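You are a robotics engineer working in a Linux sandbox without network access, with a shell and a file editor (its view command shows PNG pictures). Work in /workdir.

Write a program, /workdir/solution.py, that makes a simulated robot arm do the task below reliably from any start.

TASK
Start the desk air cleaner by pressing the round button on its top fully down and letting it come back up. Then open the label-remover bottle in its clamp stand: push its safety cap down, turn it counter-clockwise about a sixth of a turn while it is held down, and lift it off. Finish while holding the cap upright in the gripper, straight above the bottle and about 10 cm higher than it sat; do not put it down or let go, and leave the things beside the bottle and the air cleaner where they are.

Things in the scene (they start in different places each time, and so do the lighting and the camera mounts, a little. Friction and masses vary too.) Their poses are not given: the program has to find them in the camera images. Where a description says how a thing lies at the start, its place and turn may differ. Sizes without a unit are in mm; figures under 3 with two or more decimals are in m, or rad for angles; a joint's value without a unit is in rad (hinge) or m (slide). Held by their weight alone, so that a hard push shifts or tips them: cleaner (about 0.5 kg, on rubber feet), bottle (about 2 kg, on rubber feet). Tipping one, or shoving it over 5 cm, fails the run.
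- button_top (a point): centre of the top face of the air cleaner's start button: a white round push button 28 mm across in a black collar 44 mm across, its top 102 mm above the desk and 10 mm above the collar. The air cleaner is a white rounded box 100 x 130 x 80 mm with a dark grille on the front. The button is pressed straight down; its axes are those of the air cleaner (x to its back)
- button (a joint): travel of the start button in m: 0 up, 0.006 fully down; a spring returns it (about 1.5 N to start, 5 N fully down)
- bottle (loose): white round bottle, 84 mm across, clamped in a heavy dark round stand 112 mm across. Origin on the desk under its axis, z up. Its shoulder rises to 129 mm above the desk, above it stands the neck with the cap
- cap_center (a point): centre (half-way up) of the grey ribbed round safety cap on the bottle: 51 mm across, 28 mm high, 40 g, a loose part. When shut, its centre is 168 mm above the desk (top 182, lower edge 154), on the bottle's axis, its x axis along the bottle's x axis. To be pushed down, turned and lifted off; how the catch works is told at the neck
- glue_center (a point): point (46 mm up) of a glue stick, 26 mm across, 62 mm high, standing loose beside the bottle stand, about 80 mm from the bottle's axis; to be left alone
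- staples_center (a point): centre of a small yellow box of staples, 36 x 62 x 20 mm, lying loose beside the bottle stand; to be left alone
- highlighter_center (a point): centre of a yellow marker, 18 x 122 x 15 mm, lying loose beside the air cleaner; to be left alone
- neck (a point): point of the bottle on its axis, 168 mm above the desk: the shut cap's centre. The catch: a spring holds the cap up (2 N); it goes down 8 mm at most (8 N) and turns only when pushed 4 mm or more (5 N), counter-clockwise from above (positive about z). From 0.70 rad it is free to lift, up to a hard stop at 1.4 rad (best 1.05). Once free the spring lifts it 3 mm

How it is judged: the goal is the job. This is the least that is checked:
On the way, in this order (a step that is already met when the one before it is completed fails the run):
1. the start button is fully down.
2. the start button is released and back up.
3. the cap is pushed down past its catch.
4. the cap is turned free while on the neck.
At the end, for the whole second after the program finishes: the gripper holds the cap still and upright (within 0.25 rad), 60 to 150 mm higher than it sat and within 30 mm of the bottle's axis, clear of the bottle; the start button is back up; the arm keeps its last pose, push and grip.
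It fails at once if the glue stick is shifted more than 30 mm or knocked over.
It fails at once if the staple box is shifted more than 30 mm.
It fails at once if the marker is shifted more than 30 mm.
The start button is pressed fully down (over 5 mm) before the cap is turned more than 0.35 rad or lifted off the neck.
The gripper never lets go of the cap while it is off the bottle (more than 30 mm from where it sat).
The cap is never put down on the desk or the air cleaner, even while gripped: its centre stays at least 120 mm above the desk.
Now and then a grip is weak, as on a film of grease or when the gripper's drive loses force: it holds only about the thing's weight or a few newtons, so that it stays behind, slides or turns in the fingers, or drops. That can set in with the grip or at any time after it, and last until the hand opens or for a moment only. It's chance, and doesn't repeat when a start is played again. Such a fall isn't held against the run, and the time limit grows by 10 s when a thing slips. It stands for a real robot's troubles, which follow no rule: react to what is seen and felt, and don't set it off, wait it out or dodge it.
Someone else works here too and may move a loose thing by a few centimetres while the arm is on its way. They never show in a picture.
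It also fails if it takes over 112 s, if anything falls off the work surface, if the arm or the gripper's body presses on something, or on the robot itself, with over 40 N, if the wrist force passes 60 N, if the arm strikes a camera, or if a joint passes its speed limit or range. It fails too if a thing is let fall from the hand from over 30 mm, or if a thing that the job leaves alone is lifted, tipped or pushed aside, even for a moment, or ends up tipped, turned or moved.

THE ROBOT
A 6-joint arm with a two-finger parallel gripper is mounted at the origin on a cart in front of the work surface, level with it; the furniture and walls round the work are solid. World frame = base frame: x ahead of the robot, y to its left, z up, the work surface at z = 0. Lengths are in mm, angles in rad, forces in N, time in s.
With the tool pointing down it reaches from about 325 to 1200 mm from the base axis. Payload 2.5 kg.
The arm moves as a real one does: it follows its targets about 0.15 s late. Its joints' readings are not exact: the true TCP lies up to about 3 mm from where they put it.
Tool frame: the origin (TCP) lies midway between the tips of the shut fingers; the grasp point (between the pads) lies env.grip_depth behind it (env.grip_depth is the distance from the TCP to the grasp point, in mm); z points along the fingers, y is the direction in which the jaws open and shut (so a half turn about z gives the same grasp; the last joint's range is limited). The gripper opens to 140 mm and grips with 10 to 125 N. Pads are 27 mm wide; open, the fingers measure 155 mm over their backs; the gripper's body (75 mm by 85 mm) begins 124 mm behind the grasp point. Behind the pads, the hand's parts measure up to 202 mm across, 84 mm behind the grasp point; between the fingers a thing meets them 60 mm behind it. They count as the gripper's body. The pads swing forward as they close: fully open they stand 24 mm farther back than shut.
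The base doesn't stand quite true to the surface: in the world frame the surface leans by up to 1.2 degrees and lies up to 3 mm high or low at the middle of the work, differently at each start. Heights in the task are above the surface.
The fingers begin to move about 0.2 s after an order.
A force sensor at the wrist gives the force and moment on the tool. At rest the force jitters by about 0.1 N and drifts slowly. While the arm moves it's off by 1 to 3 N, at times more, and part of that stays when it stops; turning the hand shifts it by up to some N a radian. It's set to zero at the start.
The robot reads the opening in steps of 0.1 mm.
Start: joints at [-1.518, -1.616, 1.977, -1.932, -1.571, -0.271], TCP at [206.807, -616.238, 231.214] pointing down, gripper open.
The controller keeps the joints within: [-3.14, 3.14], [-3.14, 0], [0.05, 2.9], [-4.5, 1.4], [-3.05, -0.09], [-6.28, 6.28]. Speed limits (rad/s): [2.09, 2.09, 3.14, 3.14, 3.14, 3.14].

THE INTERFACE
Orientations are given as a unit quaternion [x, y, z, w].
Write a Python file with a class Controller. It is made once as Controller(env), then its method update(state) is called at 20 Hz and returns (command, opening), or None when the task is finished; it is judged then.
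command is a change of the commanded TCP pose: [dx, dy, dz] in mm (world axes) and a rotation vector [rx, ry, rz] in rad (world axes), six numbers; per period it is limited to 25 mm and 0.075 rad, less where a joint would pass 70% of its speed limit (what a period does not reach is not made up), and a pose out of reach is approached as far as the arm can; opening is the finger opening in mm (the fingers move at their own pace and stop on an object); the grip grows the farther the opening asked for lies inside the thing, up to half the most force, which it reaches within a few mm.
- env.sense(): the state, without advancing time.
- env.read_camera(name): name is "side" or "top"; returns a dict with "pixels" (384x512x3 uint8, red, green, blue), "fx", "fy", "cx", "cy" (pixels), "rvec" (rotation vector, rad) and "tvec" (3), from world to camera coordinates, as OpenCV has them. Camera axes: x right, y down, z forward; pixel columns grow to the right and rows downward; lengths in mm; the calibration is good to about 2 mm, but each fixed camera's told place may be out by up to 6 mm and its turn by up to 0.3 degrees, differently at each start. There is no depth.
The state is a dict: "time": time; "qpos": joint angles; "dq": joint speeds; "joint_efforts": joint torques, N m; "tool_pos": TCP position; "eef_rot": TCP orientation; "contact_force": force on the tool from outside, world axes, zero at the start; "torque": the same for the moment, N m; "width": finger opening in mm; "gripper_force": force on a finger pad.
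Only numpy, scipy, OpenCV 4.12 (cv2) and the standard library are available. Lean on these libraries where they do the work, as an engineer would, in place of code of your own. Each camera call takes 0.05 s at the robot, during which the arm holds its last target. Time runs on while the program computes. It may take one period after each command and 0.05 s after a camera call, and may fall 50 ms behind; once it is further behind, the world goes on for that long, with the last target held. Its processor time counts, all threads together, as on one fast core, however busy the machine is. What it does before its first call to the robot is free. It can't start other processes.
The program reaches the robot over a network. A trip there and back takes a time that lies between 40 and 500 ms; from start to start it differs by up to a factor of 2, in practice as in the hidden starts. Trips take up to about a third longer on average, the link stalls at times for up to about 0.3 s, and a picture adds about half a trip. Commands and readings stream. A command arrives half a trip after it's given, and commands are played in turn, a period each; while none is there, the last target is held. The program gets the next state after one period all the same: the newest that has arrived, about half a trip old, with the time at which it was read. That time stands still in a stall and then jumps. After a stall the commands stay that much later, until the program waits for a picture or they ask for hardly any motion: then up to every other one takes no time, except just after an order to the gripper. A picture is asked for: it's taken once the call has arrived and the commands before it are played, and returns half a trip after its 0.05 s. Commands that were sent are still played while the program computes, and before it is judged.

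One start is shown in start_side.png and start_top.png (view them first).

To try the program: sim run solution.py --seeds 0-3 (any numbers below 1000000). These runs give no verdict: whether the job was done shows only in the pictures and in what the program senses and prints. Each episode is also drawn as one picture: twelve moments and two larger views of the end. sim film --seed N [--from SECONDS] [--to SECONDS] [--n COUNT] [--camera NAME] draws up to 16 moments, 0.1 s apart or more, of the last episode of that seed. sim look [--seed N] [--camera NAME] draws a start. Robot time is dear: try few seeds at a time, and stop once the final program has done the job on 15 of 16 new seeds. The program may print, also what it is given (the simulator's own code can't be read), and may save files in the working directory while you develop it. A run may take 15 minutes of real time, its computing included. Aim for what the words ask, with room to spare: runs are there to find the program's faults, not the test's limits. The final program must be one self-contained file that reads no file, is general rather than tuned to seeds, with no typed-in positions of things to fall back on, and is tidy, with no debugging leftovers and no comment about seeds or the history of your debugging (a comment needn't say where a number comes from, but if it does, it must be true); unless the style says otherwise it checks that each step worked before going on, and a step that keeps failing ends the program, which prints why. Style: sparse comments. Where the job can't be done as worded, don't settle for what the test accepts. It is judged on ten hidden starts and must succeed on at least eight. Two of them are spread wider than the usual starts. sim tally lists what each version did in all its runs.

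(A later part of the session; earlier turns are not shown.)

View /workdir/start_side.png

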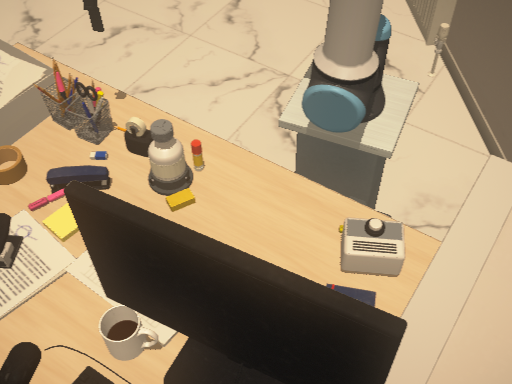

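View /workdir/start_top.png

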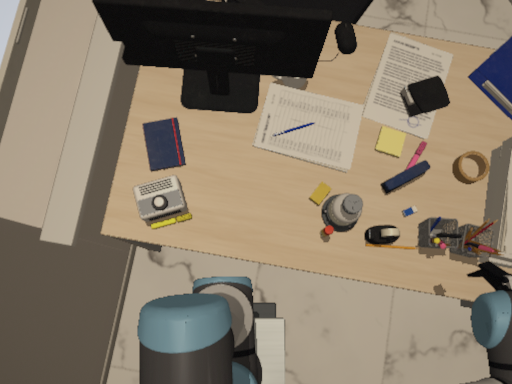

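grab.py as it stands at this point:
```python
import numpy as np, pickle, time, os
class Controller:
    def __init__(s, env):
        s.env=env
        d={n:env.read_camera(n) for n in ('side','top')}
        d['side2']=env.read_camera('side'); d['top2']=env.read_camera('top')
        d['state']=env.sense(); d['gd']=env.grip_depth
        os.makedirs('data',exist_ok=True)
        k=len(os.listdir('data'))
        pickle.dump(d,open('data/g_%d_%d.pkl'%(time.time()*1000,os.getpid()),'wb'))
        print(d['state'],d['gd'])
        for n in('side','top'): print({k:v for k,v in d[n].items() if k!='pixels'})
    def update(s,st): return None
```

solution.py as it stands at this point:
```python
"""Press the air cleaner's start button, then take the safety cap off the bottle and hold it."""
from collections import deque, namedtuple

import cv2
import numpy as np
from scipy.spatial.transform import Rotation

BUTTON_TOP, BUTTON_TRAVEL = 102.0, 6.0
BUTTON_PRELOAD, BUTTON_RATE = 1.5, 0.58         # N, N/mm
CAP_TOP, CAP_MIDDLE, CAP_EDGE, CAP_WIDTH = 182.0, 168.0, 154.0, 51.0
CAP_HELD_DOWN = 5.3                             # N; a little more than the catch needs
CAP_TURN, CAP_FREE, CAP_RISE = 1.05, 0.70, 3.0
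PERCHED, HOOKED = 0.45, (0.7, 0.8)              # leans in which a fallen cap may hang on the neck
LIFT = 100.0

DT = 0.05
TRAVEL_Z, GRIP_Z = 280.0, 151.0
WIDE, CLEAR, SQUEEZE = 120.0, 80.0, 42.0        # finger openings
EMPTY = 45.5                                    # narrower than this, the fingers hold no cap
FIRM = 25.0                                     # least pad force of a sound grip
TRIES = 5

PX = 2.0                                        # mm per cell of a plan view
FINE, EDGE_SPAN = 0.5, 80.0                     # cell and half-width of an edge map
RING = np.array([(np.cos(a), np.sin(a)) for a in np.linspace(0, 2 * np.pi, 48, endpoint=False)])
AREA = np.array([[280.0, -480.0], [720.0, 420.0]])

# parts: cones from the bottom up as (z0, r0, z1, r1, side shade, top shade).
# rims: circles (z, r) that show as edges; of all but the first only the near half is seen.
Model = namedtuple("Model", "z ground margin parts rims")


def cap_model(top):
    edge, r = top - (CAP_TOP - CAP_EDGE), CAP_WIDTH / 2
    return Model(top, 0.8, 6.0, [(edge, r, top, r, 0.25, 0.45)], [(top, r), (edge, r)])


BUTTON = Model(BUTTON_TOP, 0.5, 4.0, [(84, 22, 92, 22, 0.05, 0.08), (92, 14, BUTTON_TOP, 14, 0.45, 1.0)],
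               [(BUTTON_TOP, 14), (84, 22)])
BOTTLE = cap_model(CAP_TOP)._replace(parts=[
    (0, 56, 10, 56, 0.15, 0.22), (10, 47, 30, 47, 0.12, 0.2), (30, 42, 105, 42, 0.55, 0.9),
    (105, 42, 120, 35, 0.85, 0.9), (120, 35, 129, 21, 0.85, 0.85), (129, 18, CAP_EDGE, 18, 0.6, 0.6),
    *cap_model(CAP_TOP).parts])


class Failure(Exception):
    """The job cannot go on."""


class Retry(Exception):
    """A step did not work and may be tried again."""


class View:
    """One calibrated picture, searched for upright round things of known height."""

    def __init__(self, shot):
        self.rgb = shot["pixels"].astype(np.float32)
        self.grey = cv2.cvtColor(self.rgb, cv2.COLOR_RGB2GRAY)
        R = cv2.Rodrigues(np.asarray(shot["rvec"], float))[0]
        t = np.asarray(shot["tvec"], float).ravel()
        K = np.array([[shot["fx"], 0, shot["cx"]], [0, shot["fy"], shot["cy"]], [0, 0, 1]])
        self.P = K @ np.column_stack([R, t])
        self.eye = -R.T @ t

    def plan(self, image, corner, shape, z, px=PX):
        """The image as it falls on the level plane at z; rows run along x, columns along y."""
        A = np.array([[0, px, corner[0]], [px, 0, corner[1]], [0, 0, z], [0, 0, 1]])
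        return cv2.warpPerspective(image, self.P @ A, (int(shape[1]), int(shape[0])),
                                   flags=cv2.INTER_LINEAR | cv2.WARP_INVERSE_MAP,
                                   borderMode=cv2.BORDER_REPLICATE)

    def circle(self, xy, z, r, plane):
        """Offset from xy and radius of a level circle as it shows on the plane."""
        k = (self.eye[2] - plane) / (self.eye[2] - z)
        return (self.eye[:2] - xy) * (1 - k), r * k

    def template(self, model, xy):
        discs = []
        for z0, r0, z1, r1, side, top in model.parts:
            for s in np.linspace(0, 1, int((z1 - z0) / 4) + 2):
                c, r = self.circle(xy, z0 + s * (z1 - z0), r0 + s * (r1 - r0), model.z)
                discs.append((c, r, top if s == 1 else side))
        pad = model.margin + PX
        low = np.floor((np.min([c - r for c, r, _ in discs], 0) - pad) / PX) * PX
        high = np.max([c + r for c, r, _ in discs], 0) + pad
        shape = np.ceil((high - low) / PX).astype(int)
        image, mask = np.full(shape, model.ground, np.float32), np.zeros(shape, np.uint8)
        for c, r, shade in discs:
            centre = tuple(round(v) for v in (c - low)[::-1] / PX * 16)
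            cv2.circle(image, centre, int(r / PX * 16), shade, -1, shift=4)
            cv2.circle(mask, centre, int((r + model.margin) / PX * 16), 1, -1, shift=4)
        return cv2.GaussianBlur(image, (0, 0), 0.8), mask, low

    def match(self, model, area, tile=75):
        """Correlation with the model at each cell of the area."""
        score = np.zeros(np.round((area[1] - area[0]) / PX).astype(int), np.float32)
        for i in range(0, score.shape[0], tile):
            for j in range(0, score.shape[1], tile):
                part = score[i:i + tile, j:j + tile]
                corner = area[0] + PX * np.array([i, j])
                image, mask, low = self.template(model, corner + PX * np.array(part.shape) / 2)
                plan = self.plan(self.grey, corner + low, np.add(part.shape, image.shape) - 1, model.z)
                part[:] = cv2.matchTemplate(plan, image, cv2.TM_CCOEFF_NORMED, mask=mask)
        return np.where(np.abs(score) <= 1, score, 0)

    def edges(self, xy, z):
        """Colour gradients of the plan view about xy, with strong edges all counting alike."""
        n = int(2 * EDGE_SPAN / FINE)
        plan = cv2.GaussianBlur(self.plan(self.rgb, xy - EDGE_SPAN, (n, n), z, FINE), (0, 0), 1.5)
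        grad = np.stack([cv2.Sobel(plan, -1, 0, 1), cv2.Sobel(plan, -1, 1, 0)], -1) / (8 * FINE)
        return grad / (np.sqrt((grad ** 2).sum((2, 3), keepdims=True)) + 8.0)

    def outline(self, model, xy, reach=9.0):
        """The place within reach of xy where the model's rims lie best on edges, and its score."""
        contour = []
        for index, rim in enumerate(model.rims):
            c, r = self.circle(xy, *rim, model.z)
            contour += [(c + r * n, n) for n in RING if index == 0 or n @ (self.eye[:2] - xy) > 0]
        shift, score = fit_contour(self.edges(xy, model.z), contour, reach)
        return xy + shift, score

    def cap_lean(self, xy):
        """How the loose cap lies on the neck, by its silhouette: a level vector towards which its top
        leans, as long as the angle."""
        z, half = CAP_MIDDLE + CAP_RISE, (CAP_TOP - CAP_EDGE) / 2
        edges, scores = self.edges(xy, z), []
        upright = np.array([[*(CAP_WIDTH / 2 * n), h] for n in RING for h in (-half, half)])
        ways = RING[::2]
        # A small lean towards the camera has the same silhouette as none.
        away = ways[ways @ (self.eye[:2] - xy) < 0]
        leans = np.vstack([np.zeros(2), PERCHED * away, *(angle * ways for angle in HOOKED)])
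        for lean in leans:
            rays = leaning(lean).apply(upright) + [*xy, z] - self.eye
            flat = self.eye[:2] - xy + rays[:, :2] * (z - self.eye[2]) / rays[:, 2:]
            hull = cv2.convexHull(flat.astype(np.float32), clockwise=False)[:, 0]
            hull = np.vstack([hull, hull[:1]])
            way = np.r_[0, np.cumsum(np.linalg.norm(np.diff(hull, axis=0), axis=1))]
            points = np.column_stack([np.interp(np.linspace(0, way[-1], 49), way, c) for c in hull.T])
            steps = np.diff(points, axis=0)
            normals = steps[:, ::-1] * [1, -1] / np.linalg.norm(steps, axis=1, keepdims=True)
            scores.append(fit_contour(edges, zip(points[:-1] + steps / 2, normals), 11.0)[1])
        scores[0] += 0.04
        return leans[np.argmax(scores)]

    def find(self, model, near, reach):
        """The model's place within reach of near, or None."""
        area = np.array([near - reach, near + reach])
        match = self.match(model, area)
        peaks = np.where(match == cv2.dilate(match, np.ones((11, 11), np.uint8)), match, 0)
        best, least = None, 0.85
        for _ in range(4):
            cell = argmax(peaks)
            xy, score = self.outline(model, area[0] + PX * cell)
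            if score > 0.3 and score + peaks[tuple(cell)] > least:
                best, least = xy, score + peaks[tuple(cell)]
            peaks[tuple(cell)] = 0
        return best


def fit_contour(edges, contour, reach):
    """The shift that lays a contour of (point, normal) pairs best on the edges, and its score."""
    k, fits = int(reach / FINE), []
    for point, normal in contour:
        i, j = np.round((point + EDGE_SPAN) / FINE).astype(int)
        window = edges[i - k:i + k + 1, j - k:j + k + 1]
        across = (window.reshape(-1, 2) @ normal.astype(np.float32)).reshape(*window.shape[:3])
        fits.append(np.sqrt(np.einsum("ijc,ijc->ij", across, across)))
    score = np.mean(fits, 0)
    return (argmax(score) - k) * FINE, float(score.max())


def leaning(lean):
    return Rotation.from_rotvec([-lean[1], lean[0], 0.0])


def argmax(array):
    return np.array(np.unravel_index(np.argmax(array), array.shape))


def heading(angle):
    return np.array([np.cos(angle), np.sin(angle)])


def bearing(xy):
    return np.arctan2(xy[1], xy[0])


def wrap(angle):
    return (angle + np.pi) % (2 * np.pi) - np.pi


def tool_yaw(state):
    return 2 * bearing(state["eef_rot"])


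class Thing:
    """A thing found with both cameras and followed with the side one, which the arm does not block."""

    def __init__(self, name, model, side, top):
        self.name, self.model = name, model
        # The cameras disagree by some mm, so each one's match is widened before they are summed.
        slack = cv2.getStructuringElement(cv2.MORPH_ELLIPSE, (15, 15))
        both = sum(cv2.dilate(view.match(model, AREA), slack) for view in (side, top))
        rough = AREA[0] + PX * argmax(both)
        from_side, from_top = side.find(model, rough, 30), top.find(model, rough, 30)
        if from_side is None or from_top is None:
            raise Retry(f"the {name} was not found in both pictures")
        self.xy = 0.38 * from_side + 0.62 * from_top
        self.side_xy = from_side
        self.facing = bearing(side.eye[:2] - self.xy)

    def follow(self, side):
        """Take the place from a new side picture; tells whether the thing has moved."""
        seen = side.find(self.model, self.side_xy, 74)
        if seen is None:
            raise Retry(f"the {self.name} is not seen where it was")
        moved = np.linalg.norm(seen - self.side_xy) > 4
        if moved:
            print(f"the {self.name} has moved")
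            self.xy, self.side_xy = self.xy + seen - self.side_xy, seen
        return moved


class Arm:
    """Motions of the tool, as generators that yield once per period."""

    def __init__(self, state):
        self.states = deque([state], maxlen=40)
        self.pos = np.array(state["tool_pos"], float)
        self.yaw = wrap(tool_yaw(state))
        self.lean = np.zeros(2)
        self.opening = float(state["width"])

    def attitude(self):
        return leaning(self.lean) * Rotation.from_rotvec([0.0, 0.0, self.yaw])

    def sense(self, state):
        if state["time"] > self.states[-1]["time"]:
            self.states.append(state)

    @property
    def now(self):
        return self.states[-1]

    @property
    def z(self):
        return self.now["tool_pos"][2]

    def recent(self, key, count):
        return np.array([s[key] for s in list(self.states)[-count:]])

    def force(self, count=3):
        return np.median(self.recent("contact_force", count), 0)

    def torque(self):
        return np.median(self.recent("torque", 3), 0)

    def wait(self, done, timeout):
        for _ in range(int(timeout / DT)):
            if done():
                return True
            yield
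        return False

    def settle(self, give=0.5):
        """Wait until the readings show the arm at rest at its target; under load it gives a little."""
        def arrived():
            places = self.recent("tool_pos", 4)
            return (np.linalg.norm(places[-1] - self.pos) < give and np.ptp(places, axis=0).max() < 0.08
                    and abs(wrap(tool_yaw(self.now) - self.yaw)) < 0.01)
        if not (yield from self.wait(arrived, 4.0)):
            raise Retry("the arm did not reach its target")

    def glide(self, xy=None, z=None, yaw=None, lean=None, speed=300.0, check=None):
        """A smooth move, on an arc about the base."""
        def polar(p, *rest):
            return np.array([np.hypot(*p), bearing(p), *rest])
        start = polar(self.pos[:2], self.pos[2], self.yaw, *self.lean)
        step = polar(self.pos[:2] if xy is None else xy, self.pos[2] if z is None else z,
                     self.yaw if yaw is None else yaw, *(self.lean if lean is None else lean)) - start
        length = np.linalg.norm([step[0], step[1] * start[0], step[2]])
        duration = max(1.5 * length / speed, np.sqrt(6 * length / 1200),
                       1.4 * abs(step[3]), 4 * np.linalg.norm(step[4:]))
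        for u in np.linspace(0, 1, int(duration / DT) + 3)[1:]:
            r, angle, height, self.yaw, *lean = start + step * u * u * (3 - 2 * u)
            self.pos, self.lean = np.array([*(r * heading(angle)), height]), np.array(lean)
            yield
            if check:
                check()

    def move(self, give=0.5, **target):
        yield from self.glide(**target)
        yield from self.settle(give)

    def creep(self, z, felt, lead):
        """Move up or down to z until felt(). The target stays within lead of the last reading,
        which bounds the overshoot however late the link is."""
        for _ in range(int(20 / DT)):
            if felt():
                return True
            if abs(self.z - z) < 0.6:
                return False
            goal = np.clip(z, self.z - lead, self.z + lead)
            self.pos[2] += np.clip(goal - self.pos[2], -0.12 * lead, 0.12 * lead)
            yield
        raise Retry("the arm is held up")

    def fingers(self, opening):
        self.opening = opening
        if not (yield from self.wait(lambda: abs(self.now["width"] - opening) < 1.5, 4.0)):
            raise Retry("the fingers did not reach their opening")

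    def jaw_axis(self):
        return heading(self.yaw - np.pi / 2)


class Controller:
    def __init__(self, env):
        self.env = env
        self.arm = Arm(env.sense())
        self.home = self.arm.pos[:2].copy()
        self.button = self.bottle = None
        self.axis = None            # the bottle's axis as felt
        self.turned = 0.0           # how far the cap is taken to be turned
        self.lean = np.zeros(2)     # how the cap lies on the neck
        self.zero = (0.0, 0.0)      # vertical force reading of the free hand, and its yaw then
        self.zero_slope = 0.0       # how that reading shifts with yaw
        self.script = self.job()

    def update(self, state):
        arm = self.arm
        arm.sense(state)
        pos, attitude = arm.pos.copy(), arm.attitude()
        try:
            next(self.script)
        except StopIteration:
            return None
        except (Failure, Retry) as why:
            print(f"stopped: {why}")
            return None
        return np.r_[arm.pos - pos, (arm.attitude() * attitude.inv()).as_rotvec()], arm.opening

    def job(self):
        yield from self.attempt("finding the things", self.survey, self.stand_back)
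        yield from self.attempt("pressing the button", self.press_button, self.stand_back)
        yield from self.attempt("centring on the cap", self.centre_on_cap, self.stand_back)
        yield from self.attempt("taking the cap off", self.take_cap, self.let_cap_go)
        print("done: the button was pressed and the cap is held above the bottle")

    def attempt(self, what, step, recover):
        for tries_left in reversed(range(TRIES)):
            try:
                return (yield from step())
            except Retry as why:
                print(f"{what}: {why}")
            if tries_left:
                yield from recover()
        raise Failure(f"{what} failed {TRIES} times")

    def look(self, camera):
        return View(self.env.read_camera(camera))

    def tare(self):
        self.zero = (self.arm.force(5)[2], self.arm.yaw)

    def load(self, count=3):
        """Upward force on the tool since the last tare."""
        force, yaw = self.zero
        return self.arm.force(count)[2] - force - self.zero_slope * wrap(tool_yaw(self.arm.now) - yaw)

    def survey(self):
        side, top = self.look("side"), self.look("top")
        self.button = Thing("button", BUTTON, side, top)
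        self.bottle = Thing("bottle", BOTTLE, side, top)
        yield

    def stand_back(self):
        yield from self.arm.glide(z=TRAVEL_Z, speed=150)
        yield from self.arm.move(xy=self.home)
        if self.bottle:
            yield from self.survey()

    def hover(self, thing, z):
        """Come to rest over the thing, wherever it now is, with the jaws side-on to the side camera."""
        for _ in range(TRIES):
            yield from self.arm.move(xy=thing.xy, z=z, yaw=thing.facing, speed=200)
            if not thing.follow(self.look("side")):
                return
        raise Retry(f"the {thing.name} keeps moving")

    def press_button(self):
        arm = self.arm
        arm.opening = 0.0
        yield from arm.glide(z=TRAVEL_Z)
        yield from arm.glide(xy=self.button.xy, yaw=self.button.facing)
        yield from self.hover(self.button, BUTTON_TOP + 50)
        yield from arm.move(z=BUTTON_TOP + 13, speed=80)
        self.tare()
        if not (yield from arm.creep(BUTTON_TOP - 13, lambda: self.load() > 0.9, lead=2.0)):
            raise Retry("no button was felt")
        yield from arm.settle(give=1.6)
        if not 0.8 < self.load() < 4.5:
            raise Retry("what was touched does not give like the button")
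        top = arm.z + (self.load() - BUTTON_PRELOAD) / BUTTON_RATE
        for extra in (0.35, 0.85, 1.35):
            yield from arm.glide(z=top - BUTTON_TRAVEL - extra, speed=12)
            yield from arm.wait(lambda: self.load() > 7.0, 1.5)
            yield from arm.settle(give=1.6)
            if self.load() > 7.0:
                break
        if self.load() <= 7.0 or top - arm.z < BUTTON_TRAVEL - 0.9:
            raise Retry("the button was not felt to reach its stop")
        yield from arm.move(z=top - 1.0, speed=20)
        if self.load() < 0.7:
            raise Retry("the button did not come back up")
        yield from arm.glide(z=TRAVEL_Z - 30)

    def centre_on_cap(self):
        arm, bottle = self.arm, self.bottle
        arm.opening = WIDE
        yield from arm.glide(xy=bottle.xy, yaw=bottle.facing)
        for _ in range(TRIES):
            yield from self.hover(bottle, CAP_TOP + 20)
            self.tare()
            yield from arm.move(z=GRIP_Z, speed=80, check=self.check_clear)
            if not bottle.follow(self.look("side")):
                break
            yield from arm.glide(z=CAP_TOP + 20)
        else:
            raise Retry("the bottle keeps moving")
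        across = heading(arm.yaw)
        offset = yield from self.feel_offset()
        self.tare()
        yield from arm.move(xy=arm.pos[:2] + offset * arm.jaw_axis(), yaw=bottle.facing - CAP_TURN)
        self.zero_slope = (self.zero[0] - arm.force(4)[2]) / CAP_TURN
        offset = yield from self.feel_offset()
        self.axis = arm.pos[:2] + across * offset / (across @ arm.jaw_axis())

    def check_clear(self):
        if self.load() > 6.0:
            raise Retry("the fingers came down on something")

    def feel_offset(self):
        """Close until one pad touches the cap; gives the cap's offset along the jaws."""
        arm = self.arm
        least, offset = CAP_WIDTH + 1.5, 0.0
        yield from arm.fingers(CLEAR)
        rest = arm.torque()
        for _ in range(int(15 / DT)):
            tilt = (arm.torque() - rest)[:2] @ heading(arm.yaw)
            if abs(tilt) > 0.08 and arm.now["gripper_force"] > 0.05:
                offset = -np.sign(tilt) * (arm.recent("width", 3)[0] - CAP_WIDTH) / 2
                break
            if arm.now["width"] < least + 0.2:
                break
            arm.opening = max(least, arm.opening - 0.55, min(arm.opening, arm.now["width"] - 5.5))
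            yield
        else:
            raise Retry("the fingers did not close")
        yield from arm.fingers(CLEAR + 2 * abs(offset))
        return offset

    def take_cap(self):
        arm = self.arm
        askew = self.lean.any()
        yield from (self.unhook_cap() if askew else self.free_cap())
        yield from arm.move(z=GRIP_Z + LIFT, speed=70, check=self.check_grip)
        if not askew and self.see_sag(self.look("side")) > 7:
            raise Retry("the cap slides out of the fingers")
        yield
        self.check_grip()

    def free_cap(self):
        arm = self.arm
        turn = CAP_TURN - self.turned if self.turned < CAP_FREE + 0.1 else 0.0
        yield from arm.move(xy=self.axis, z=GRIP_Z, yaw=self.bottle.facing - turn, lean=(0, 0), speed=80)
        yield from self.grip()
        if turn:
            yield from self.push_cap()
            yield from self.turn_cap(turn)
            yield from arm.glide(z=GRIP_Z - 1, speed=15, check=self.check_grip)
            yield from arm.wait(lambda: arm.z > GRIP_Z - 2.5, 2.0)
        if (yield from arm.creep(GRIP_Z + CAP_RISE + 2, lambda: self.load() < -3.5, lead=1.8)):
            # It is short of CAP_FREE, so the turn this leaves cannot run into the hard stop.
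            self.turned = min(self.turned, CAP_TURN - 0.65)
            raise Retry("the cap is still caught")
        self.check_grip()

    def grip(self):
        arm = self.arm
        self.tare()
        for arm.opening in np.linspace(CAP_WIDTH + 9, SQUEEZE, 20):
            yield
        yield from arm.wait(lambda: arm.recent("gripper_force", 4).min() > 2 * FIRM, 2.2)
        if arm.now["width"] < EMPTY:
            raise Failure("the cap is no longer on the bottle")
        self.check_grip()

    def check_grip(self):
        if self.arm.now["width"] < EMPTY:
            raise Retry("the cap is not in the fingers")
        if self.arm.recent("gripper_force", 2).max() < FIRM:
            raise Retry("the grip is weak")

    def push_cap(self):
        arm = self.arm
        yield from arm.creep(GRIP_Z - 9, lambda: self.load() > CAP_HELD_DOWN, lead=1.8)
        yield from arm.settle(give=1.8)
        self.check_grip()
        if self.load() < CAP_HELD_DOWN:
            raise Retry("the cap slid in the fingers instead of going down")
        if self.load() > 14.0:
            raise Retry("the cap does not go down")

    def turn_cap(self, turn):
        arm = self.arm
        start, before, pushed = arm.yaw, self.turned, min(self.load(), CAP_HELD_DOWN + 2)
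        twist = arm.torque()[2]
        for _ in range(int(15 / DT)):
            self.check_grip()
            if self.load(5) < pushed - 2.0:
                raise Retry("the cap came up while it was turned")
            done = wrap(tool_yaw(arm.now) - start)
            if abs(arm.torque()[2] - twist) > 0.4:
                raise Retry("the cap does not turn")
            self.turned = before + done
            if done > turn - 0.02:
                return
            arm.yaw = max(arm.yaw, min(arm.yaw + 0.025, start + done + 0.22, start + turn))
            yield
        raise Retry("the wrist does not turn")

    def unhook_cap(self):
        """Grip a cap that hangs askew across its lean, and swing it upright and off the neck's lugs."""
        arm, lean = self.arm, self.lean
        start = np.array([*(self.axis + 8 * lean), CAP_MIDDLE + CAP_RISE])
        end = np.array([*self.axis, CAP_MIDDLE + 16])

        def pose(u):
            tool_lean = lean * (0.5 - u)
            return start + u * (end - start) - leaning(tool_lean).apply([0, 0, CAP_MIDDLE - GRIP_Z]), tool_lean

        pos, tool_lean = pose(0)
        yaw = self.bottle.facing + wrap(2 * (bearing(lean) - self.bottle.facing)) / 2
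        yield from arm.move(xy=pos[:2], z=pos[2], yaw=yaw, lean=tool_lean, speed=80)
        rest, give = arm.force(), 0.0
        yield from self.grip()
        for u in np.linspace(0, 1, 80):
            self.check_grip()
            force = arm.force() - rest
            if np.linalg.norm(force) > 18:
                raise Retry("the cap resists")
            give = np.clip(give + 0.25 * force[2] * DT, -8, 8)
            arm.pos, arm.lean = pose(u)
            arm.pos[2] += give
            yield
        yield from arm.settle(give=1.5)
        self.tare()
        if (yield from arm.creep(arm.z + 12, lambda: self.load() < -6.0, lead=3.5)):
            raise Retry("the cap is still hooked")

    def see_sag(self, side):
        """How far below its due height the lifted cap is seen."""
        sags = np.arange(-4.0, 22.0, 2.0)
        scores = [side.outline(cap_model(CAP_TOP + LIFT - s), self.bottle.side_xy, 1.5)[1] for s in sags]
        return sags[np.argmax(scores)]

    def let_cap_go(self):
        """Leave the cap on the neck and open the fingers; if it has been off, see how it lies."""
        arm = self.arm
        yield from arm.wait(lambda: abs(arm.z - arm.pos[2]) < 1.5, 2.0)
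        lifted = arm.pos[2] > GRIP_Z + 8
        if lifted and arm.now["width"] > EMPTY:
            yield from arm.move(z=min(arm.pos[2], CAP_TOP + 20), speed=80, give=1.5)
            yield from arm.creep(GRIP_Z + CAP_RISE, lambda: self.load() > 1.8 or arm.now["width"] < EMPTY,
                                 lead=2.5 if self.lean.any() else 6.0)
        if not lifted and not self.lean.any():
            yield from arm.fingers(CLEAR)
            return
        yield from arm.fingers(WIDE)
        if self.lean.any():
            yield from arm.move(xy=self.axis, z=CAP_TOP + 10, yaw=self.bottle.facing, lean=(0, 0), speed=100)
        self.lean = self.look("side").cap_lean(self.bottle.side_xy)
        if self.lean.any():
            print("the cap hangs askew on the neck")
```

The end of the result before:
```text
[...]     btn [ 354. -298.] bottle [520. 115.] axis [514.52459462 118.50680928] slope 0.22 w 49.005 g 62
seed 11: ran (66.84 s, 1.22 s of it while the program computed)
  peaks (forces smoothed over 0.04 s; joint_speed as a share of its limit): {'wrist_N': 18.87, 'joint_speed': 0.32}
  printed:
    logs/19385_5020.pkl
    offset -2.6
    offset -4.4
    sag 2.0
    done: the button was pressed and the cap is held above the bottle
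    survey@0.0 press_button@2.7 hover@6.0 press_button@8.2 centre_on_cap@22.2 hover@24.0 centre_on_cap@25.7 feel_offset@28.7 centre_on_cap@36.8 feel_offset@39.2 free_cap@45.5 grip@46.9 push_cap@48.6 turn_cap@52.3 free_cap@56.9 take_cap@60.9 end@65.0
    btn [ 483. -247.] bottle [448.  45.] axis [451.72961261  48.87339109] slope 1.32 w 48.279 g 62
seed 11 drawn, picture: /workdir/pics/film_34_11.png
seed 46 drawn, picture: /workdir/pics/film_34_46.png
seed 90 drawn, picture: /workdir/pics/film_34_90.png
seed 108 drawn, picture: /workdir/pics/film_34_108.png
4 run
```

```bash
cd /workdir; cat > t7.py <<'E'
import pickle,glob,numpy as np
for f in sorted(glob.glob('logs/*')):
    log=pickle.load(open(f,'rb'))[0]
    S=lambda c:[s for t,s,p,y,o in log if c(t,s,p)]
    F=lambda L:np.array([s['contact_force'] for s in L])
    P=S(lambda t,s,p:t=='press_button' and s['tool_pos'][2]<115.2)
    k=next(i for i,s in enumerate(P) if s['gripper_force']>.2); fz=F(P)[:,2]; z0=np.median(fz[2:7]); m=[np.median(fz[i:i+3])-z0 for i in range(6,k-3)]
    z=np.array([s['tool_pos'][2] for s in P])
    G=S(lambda t,s,p:t=='grip'); g0=np.median(F(G[:8]),0)
    T=[]
    for t,s,p,y,o in log:
        if t=='turn_cap': T.append(s)
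        elif T: break
    tz=F(T)[:,2]-g0[2]; tm=[np.median(tz[i:i+5]) for i in range(len(tz)-4)]; tq=np.array([s['torque'][2] for s in T])
    pr=[];cur=[]
    for t,s,p,y,o in log:
        if t=='feel_offset': cur.append(s)
        elif cur: pr.append(np.linalg.norm(F(cur)[:,:2]-F(cur)[5,:2],axis=1).max()); cur=[]
    print(f[5:],'drift %.2f %.2f top %.1f-%.1f travel %.1f peak %.0f'%(min(m),max(m),z[k-1],z[k],z[k]-z.min(),fz.max()-z0),'| turn load %.1f..%.1f start %.1f end %.1f tq %.2f'%(min(tm),max(tm),tm[0],tm[-1],np.ptp(tq)),'| probe',np.round(pr,1))
E
python3 t7.py
```

```text
16995_2064.pkl drift -0.17 0.09 top 106.4-106.3 travel 6.3 peak 15 | turn load 5.9..6.5 start 6.5 end 6.0 tq 0.05 | probe [0.2 3.1]
16995_2067.pkl drift -0.18 0.16 top 104.7-104.5 travel 6.4 peak 23 | turn load 5.8..6.4 start 6.1 end 6.1 tq 0.14 | probe [0.9 0.7]
17435_2199.pkl drift -0.03 0.27 top 105.1-105.0 travel 6.3 peak 12 | turn load 5.4..6.3 start 6.1 end 5.9 tq 0.05 | probe [0.9 0.3]
17435_2200.pkl drift -0.19 0.35 top 104.7-104.6 travel 6.3 peak 14 | turn load 5.6..6.4 start 5.6 end 6.2 tq 0.13 | probe [0.9 0.7]
18675_4736.pkl drift -0.36 0.13 top 102.6-102.6 travel 6.3 peak 15 | turn load 5.9..6.4 start 6.2 end 6.4 tq 0.07 | probe [6.2 5.3]
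18675_4737.pkl drift -0.11 0.19 top 105.1-105.0 travel 6.3 peak 13 | turn load 5.7..6.4 start 6.4 end 5.9 tq 0.04 | probe [0.8 0.2]
19133_4924.pkl drift -0.32 0.16 top 102.7-102.3 travel 6.0 peak 14 | turn load 6.1..6.6 start 6.5 end 6.4 tq 0.09 | probe [4.7 4.7]
19133_4925.pkl drift -0.34 0.09 top 105.1-105.0 travel 6.3 peak 12 | turn load 5.3..6.4 start 6.3 end 6.0 tq 0.05 | probe [1.1 0.3]
19385_5016.pkl drift -0.33 0.32 top 104.3-104.3 travel 6.3 peak 11 | turn load 5.8..6.5 start 6.3 end 6.1 tq 0.04 | probe [1.  0.4]
19385_5017.pkl drift -0.02 0.41 top 100.5-100.4 travel 6.2 peak 9 | turn load 5.7..6.5 start 6.1 end 6.2 tq 0.04 | probe [4.4 2.6]
19385_5018.pkl drift -0.06 0.42 top 103.9-103.7 travel 6.1 peak 8 | turn load 6.0..6.6 start 6.2 end 6.2 tq 0.14 | probe [4.5 0.7]
19385_5020.pkl drift -0.33 0.35 top 101.1-101.0 travel 6.4 peak 17 | turn load 5.8..6.8 start 5.9 end 6.8 tq 0.03 | probe [1.7 6.5]
2166686.pkl drift -0.13 0.34 top 99.0-98.5 travel 6.2 peak 14 | turn load 5.8..6.5 start 6.5 end 6.1 tq 0.02 | probe [0.2 6.5]
2166847.pkl drift -0.17 0.40 top 101.6-101.4 travel 6.4 peak 16 | turn load 5.6..6.4 start 6.4 end 6.0 tq 0.04 | probe [0.2 0.8]
2166895.pkl drift -0.11 0.41 top 102.7-102.5 travel 6.2 peak 12 | turn load 6.2..6.9 start 6.9 end 6.6 tq 0.07 | probe [2.6 1. ]
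```

```bash
cd /workdir; python3 - <<'E'
s=open('solution.py').read()
def rep(a,b):
    global s
    assert s.count(a)==1,(s.count(a),a); s=s.replace(a,b)
def between(a,b,new):
    global s
    i=s.index(a); j=s.index(b,i) if b else len(s); s=s[:i]+new+s[j:]
rep("120.0, 80.0, 42.0","120.0, 75.0, 42.0")
rep('arm.opening - 0.55, min(arm.opening, arm.now["width"] - 5.5)','arm.opening - 0.4, min(arm.opening, arm.now["width"] - 3.5)')
rep('''        yield from arm.fingers(CLEAR)
        rest = arm.torque()
''','''        rest = arm.torque()
        yield from arm.fingers(CLEAR)
''')
rep("lambda: self.load() > 0.9","lambda: self.load() > 1.1")
rep('self.see_sag(self.look("side")) > 7','self.cap_sags(self.look("side"))')
between('    def see_sag','    def let_cap_go','''    def cap_sags(self, side):
        """Whether the lifted cap is seen well below its due height."""
        def fit(sags):
            return max(side.outline(cap_model(CAP_TOP + LIFT - s), self.bottle.side_xy, 1.5)[1] for s in sags)
        return fit(range(8, 22, 2)) > fit(range(-4, 6, 2)) + 0.04

''')
rep("        self.xy = 0.38 * from_side + 0.62 * from_top\n","        self.xy = 0.38 * from_side + 0.62 * from_top    # the top view suffers less from errors of height\n")
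rep("AREA = np.array([[280.0, -480.0], [720.0, 420.0]])","AREA = np.array([[280.0, -480.0], [720.0, 420.0]])      # the part of the desk that is searched")
open('solution.py','w').write(s)
s=open('dev_tail.py').read(); i=s.index('    def see_sag'); j=s.index('    def feel_offset'); open('dev_tail.py','w').write(s[:i]+s[j:])
E
sim run solution.py --seeds 200-203
```

```text
seed 200: ran (66.79 s, 0.65 s of it while the program computed)
  peaks (forces smoothed over 0.04 s; joint_speed as a share of its limit): {'wrist_N': 13.11, 'joint_speed': 0.3}
  printed:
    done: the button was pressed and the cap is held above the bottle
seed 201: ran (57.93 s, 0.69 s of it while the program computed)
  peaks (forces smoothed over 0.04 s; joint_speed as a share of its limit): {'wrist_N': 16.28, 'joint_speed': 0.32}
  printed:
    done: the button was pressed and the cap is held above the bottle
seed 202: ran (63.44 s, 0.97 s of it while the program computed)
  peaks (forces smoothed over 0.04 s; joint_speed as a share of its limit): {'wrist_N': 28.55, 'joint_speed': 0.32}
  printed:
    the button has moved
    done: the button was pressed and the cap is held above the bottle
seed 203: ran (58.03 s, 0.59 s of it while the program computed)
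  peaks (forces smoothed over 0.04 s; joint_speed as a share of its limit): {'wrist_N': 14.65, 'joint_speed': 0.31}
  printed:
    done: the button was pressed and the cap is held above the bottle
seed 200 drawn, picture: /workdir/pics/film_38_200.png
seed 201 drawn, picture: /workdir/pics/film_38_201.png
seed 202 drawn, picture: /workdir/pics/film_38_202.png
seed 203 drawn, picture: /workdir/pics/film_38_203.png
4 run
```

View /workdir/pics/film_38_202.png

```bash
cd /workdir; sim run solution.py --seeds 204-209
```

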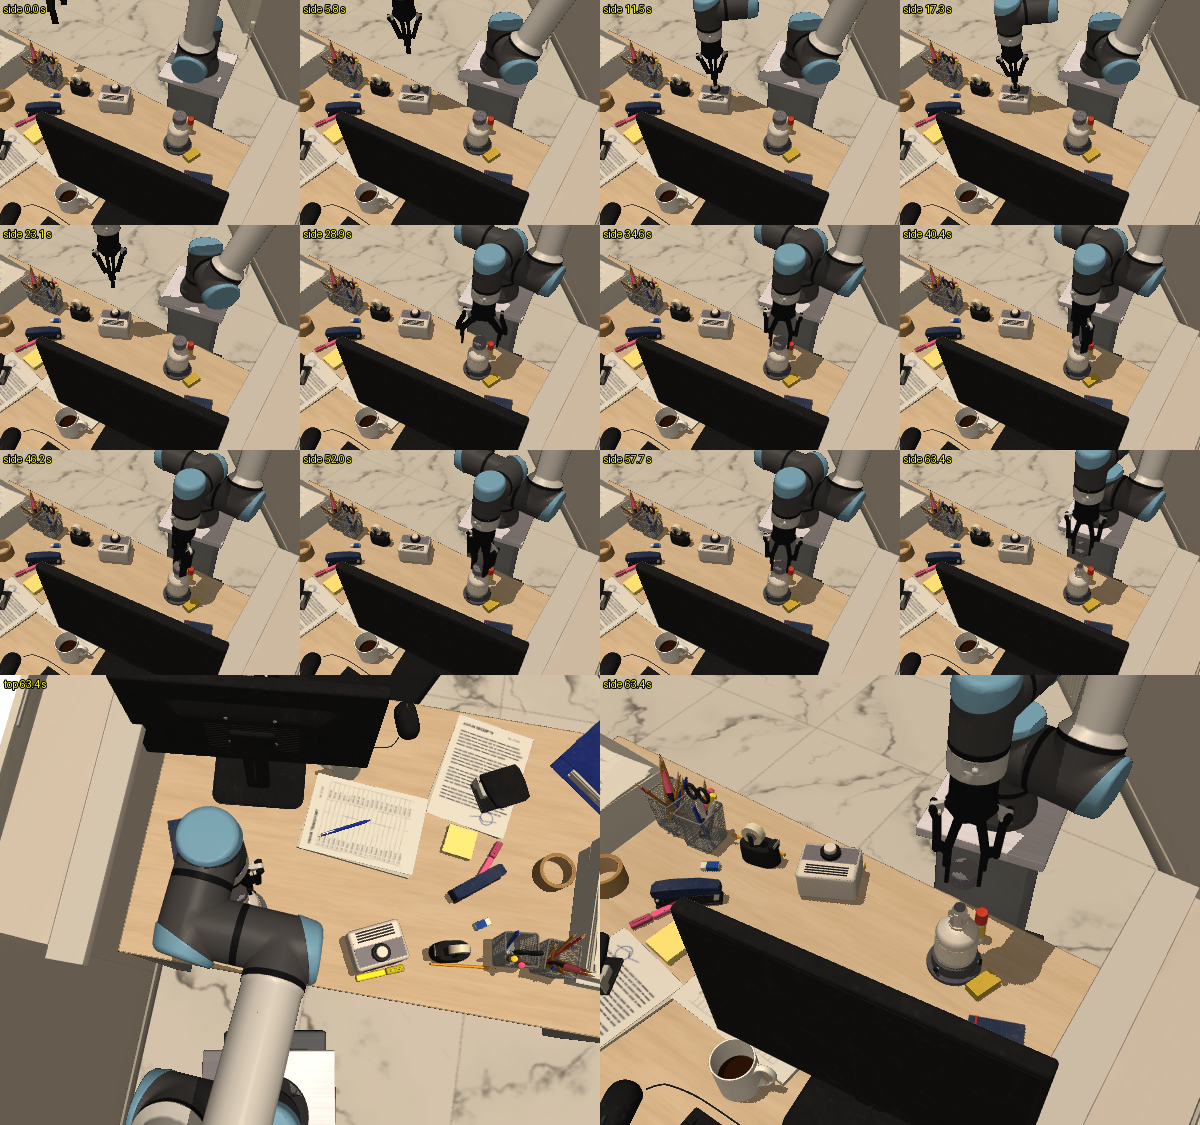

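```text
seed 204: stopped at 26.60 s: the arm or the gripper's body pressed on something with over 40 N (gripper body on window_c0) (26.6 s, 1.63 s of it while the program computed)
  peaks (forces smoothed over 0.04 s; joint_speed as a share of its limit): {'wrist_N': 43.45, 'joint_speed': 0.33}
seed 205: ran (68.38 s, 1.47 s of it while the program computed)
  peaks (forces smoothed over 0.04 s; joint_speed as a share of its limit): {'wrist_N': 22.38, 'joint_speed': 0.32}
  printed:
    done: the button was pressed and the cap is held above the bottle
seed 206: ran (73.78 s, 1.46 s of it while the program computed)
  peaks (forces smoothed over 0.04 s; joint_speed as a share of its limit): {'wrist_N': 10.57, 'joint_speed': 0.32}
  printed:
    taking the cap off: the grip is weak
    done: the button was pressed and the cap is held above the bottle
seed 207: ran (66.4 s, 1.52 s of it while the program computed)
  peaks (forces smoothed over 0.04 s; joint_speed as a share of its limit): {'wrist_N': 12.03, 'joint_speed': 0.32}
  printed:
    done: the button was pressed and the cap is held above the bottle
seed 208: ran (70.0 s, 1.18 s of it while the program computed)
  peaks (forces smoothed over 0.04 s; joint_speed as a share of its limit): {'wrist_N': 17.49, 'joint_speed': 0.32}
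  printed:
    done: the button was pressed and the cap is held above the bottle
seed 209: ran (60.96 s, 1.2 s of it while the program computed)
  peaks (forces smoothed over 0.04 s; joint_speed as a share of its limit): {'wrist_N': 25.52, 'joint_speed': 0.32}
  printed:
    done: the button was pressed and the cap is held above the bottle
seed 204 drawn, picture: /workdir/pics/film_44_204.png
seed 205 drawn, picture: /workdir/pics/film_44_205.png
seed 206 drawn, picture: /workdir/pics/film_44_206.png
seed 207 drawn, picture: /workdir/pics/film_44_207.png
seed 208 drawn, picture: /workdir/pics/film_44_208.png
seed 209 drawn, picture: /workdir/pics/film_44_209.png
6 run
```

View /workdir/pics/film_44_204.png

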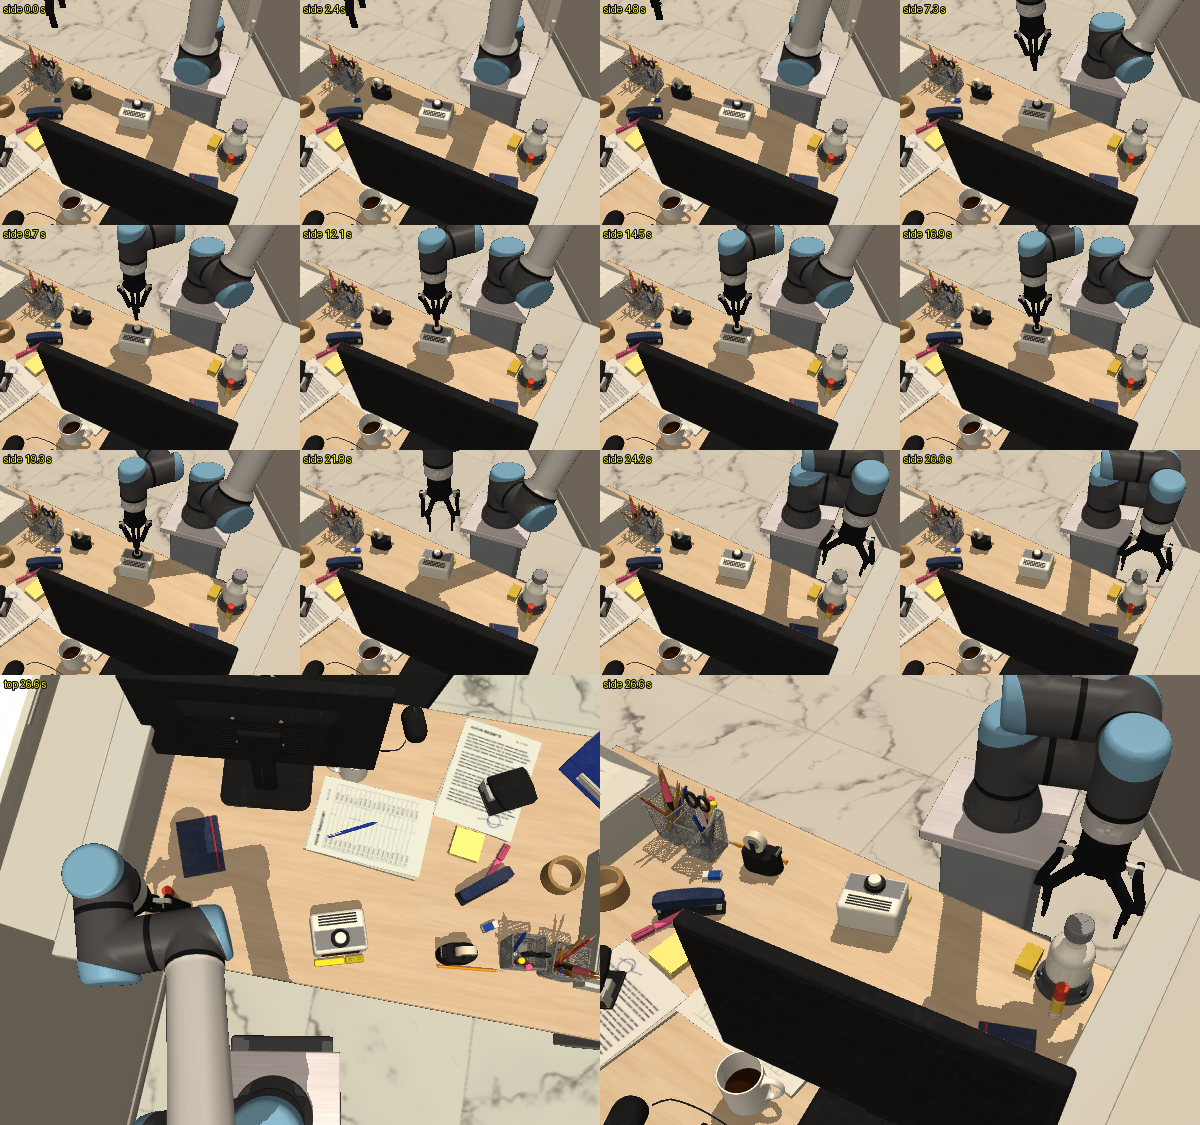

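```bash
cd /workdir; sim look --seed 204 --camera top | cut -d' ' -f2 | xargs -I{} mv {} looks/top_204.png; sim run grab.py --seeds 204 | grep -c ran; cat > t8.py <<'E'
import pickle,glob; from solution import *
d=pickle.load(open(sorted(glob.glob('data/g_*'))[-1],'rb')); V=[View(d[n]) for n in('side','top')]
b=Thing('b',BOTTLE,*V); print(b.xy,b.facing)
rows=[]
for v in V:
    r=[]
    for z in (200,250,300,350):
        im=v.plan(v.rgb,np.array([150.,200]),(800,450),z,1.).clip(0,255).astype(np.uint8)
        im=cv2.normalize(im,None,0,255,cv2.NORM_MINMAX)
        for y in range(0,450,50): cv2.line(im,(y,0),(y,12),(255,0,0)); cv2.putText(im,str(y+200),(y,25),0,.4,(255,0,0))
        for x in range(50,800,100): cv2.line(im,(0,x),(450,x),(255,0,0)); cv2.putText(im,str(x+150),(0,x-3),0,.4,(255,0,0))
        r.append(im)
    rows.append(np.hstack(r))
cv2.imwrite('z.png',np.vstack(rows)[...,::-1])
cv2.imwrite('m.png',np.hstack([cv2.resize(d['side']['pixels'][:,312:],None,fx=3,fy=3),cv2.resize(d['top']['pixels'][:,:200],None,fx=3,fy=3)])[...,::-1])
E
python3 t8.py
```

View /workdir/z.png

View /workdir/m.png

```text
1
[444.16 256.28] -0.004317017771012898
```

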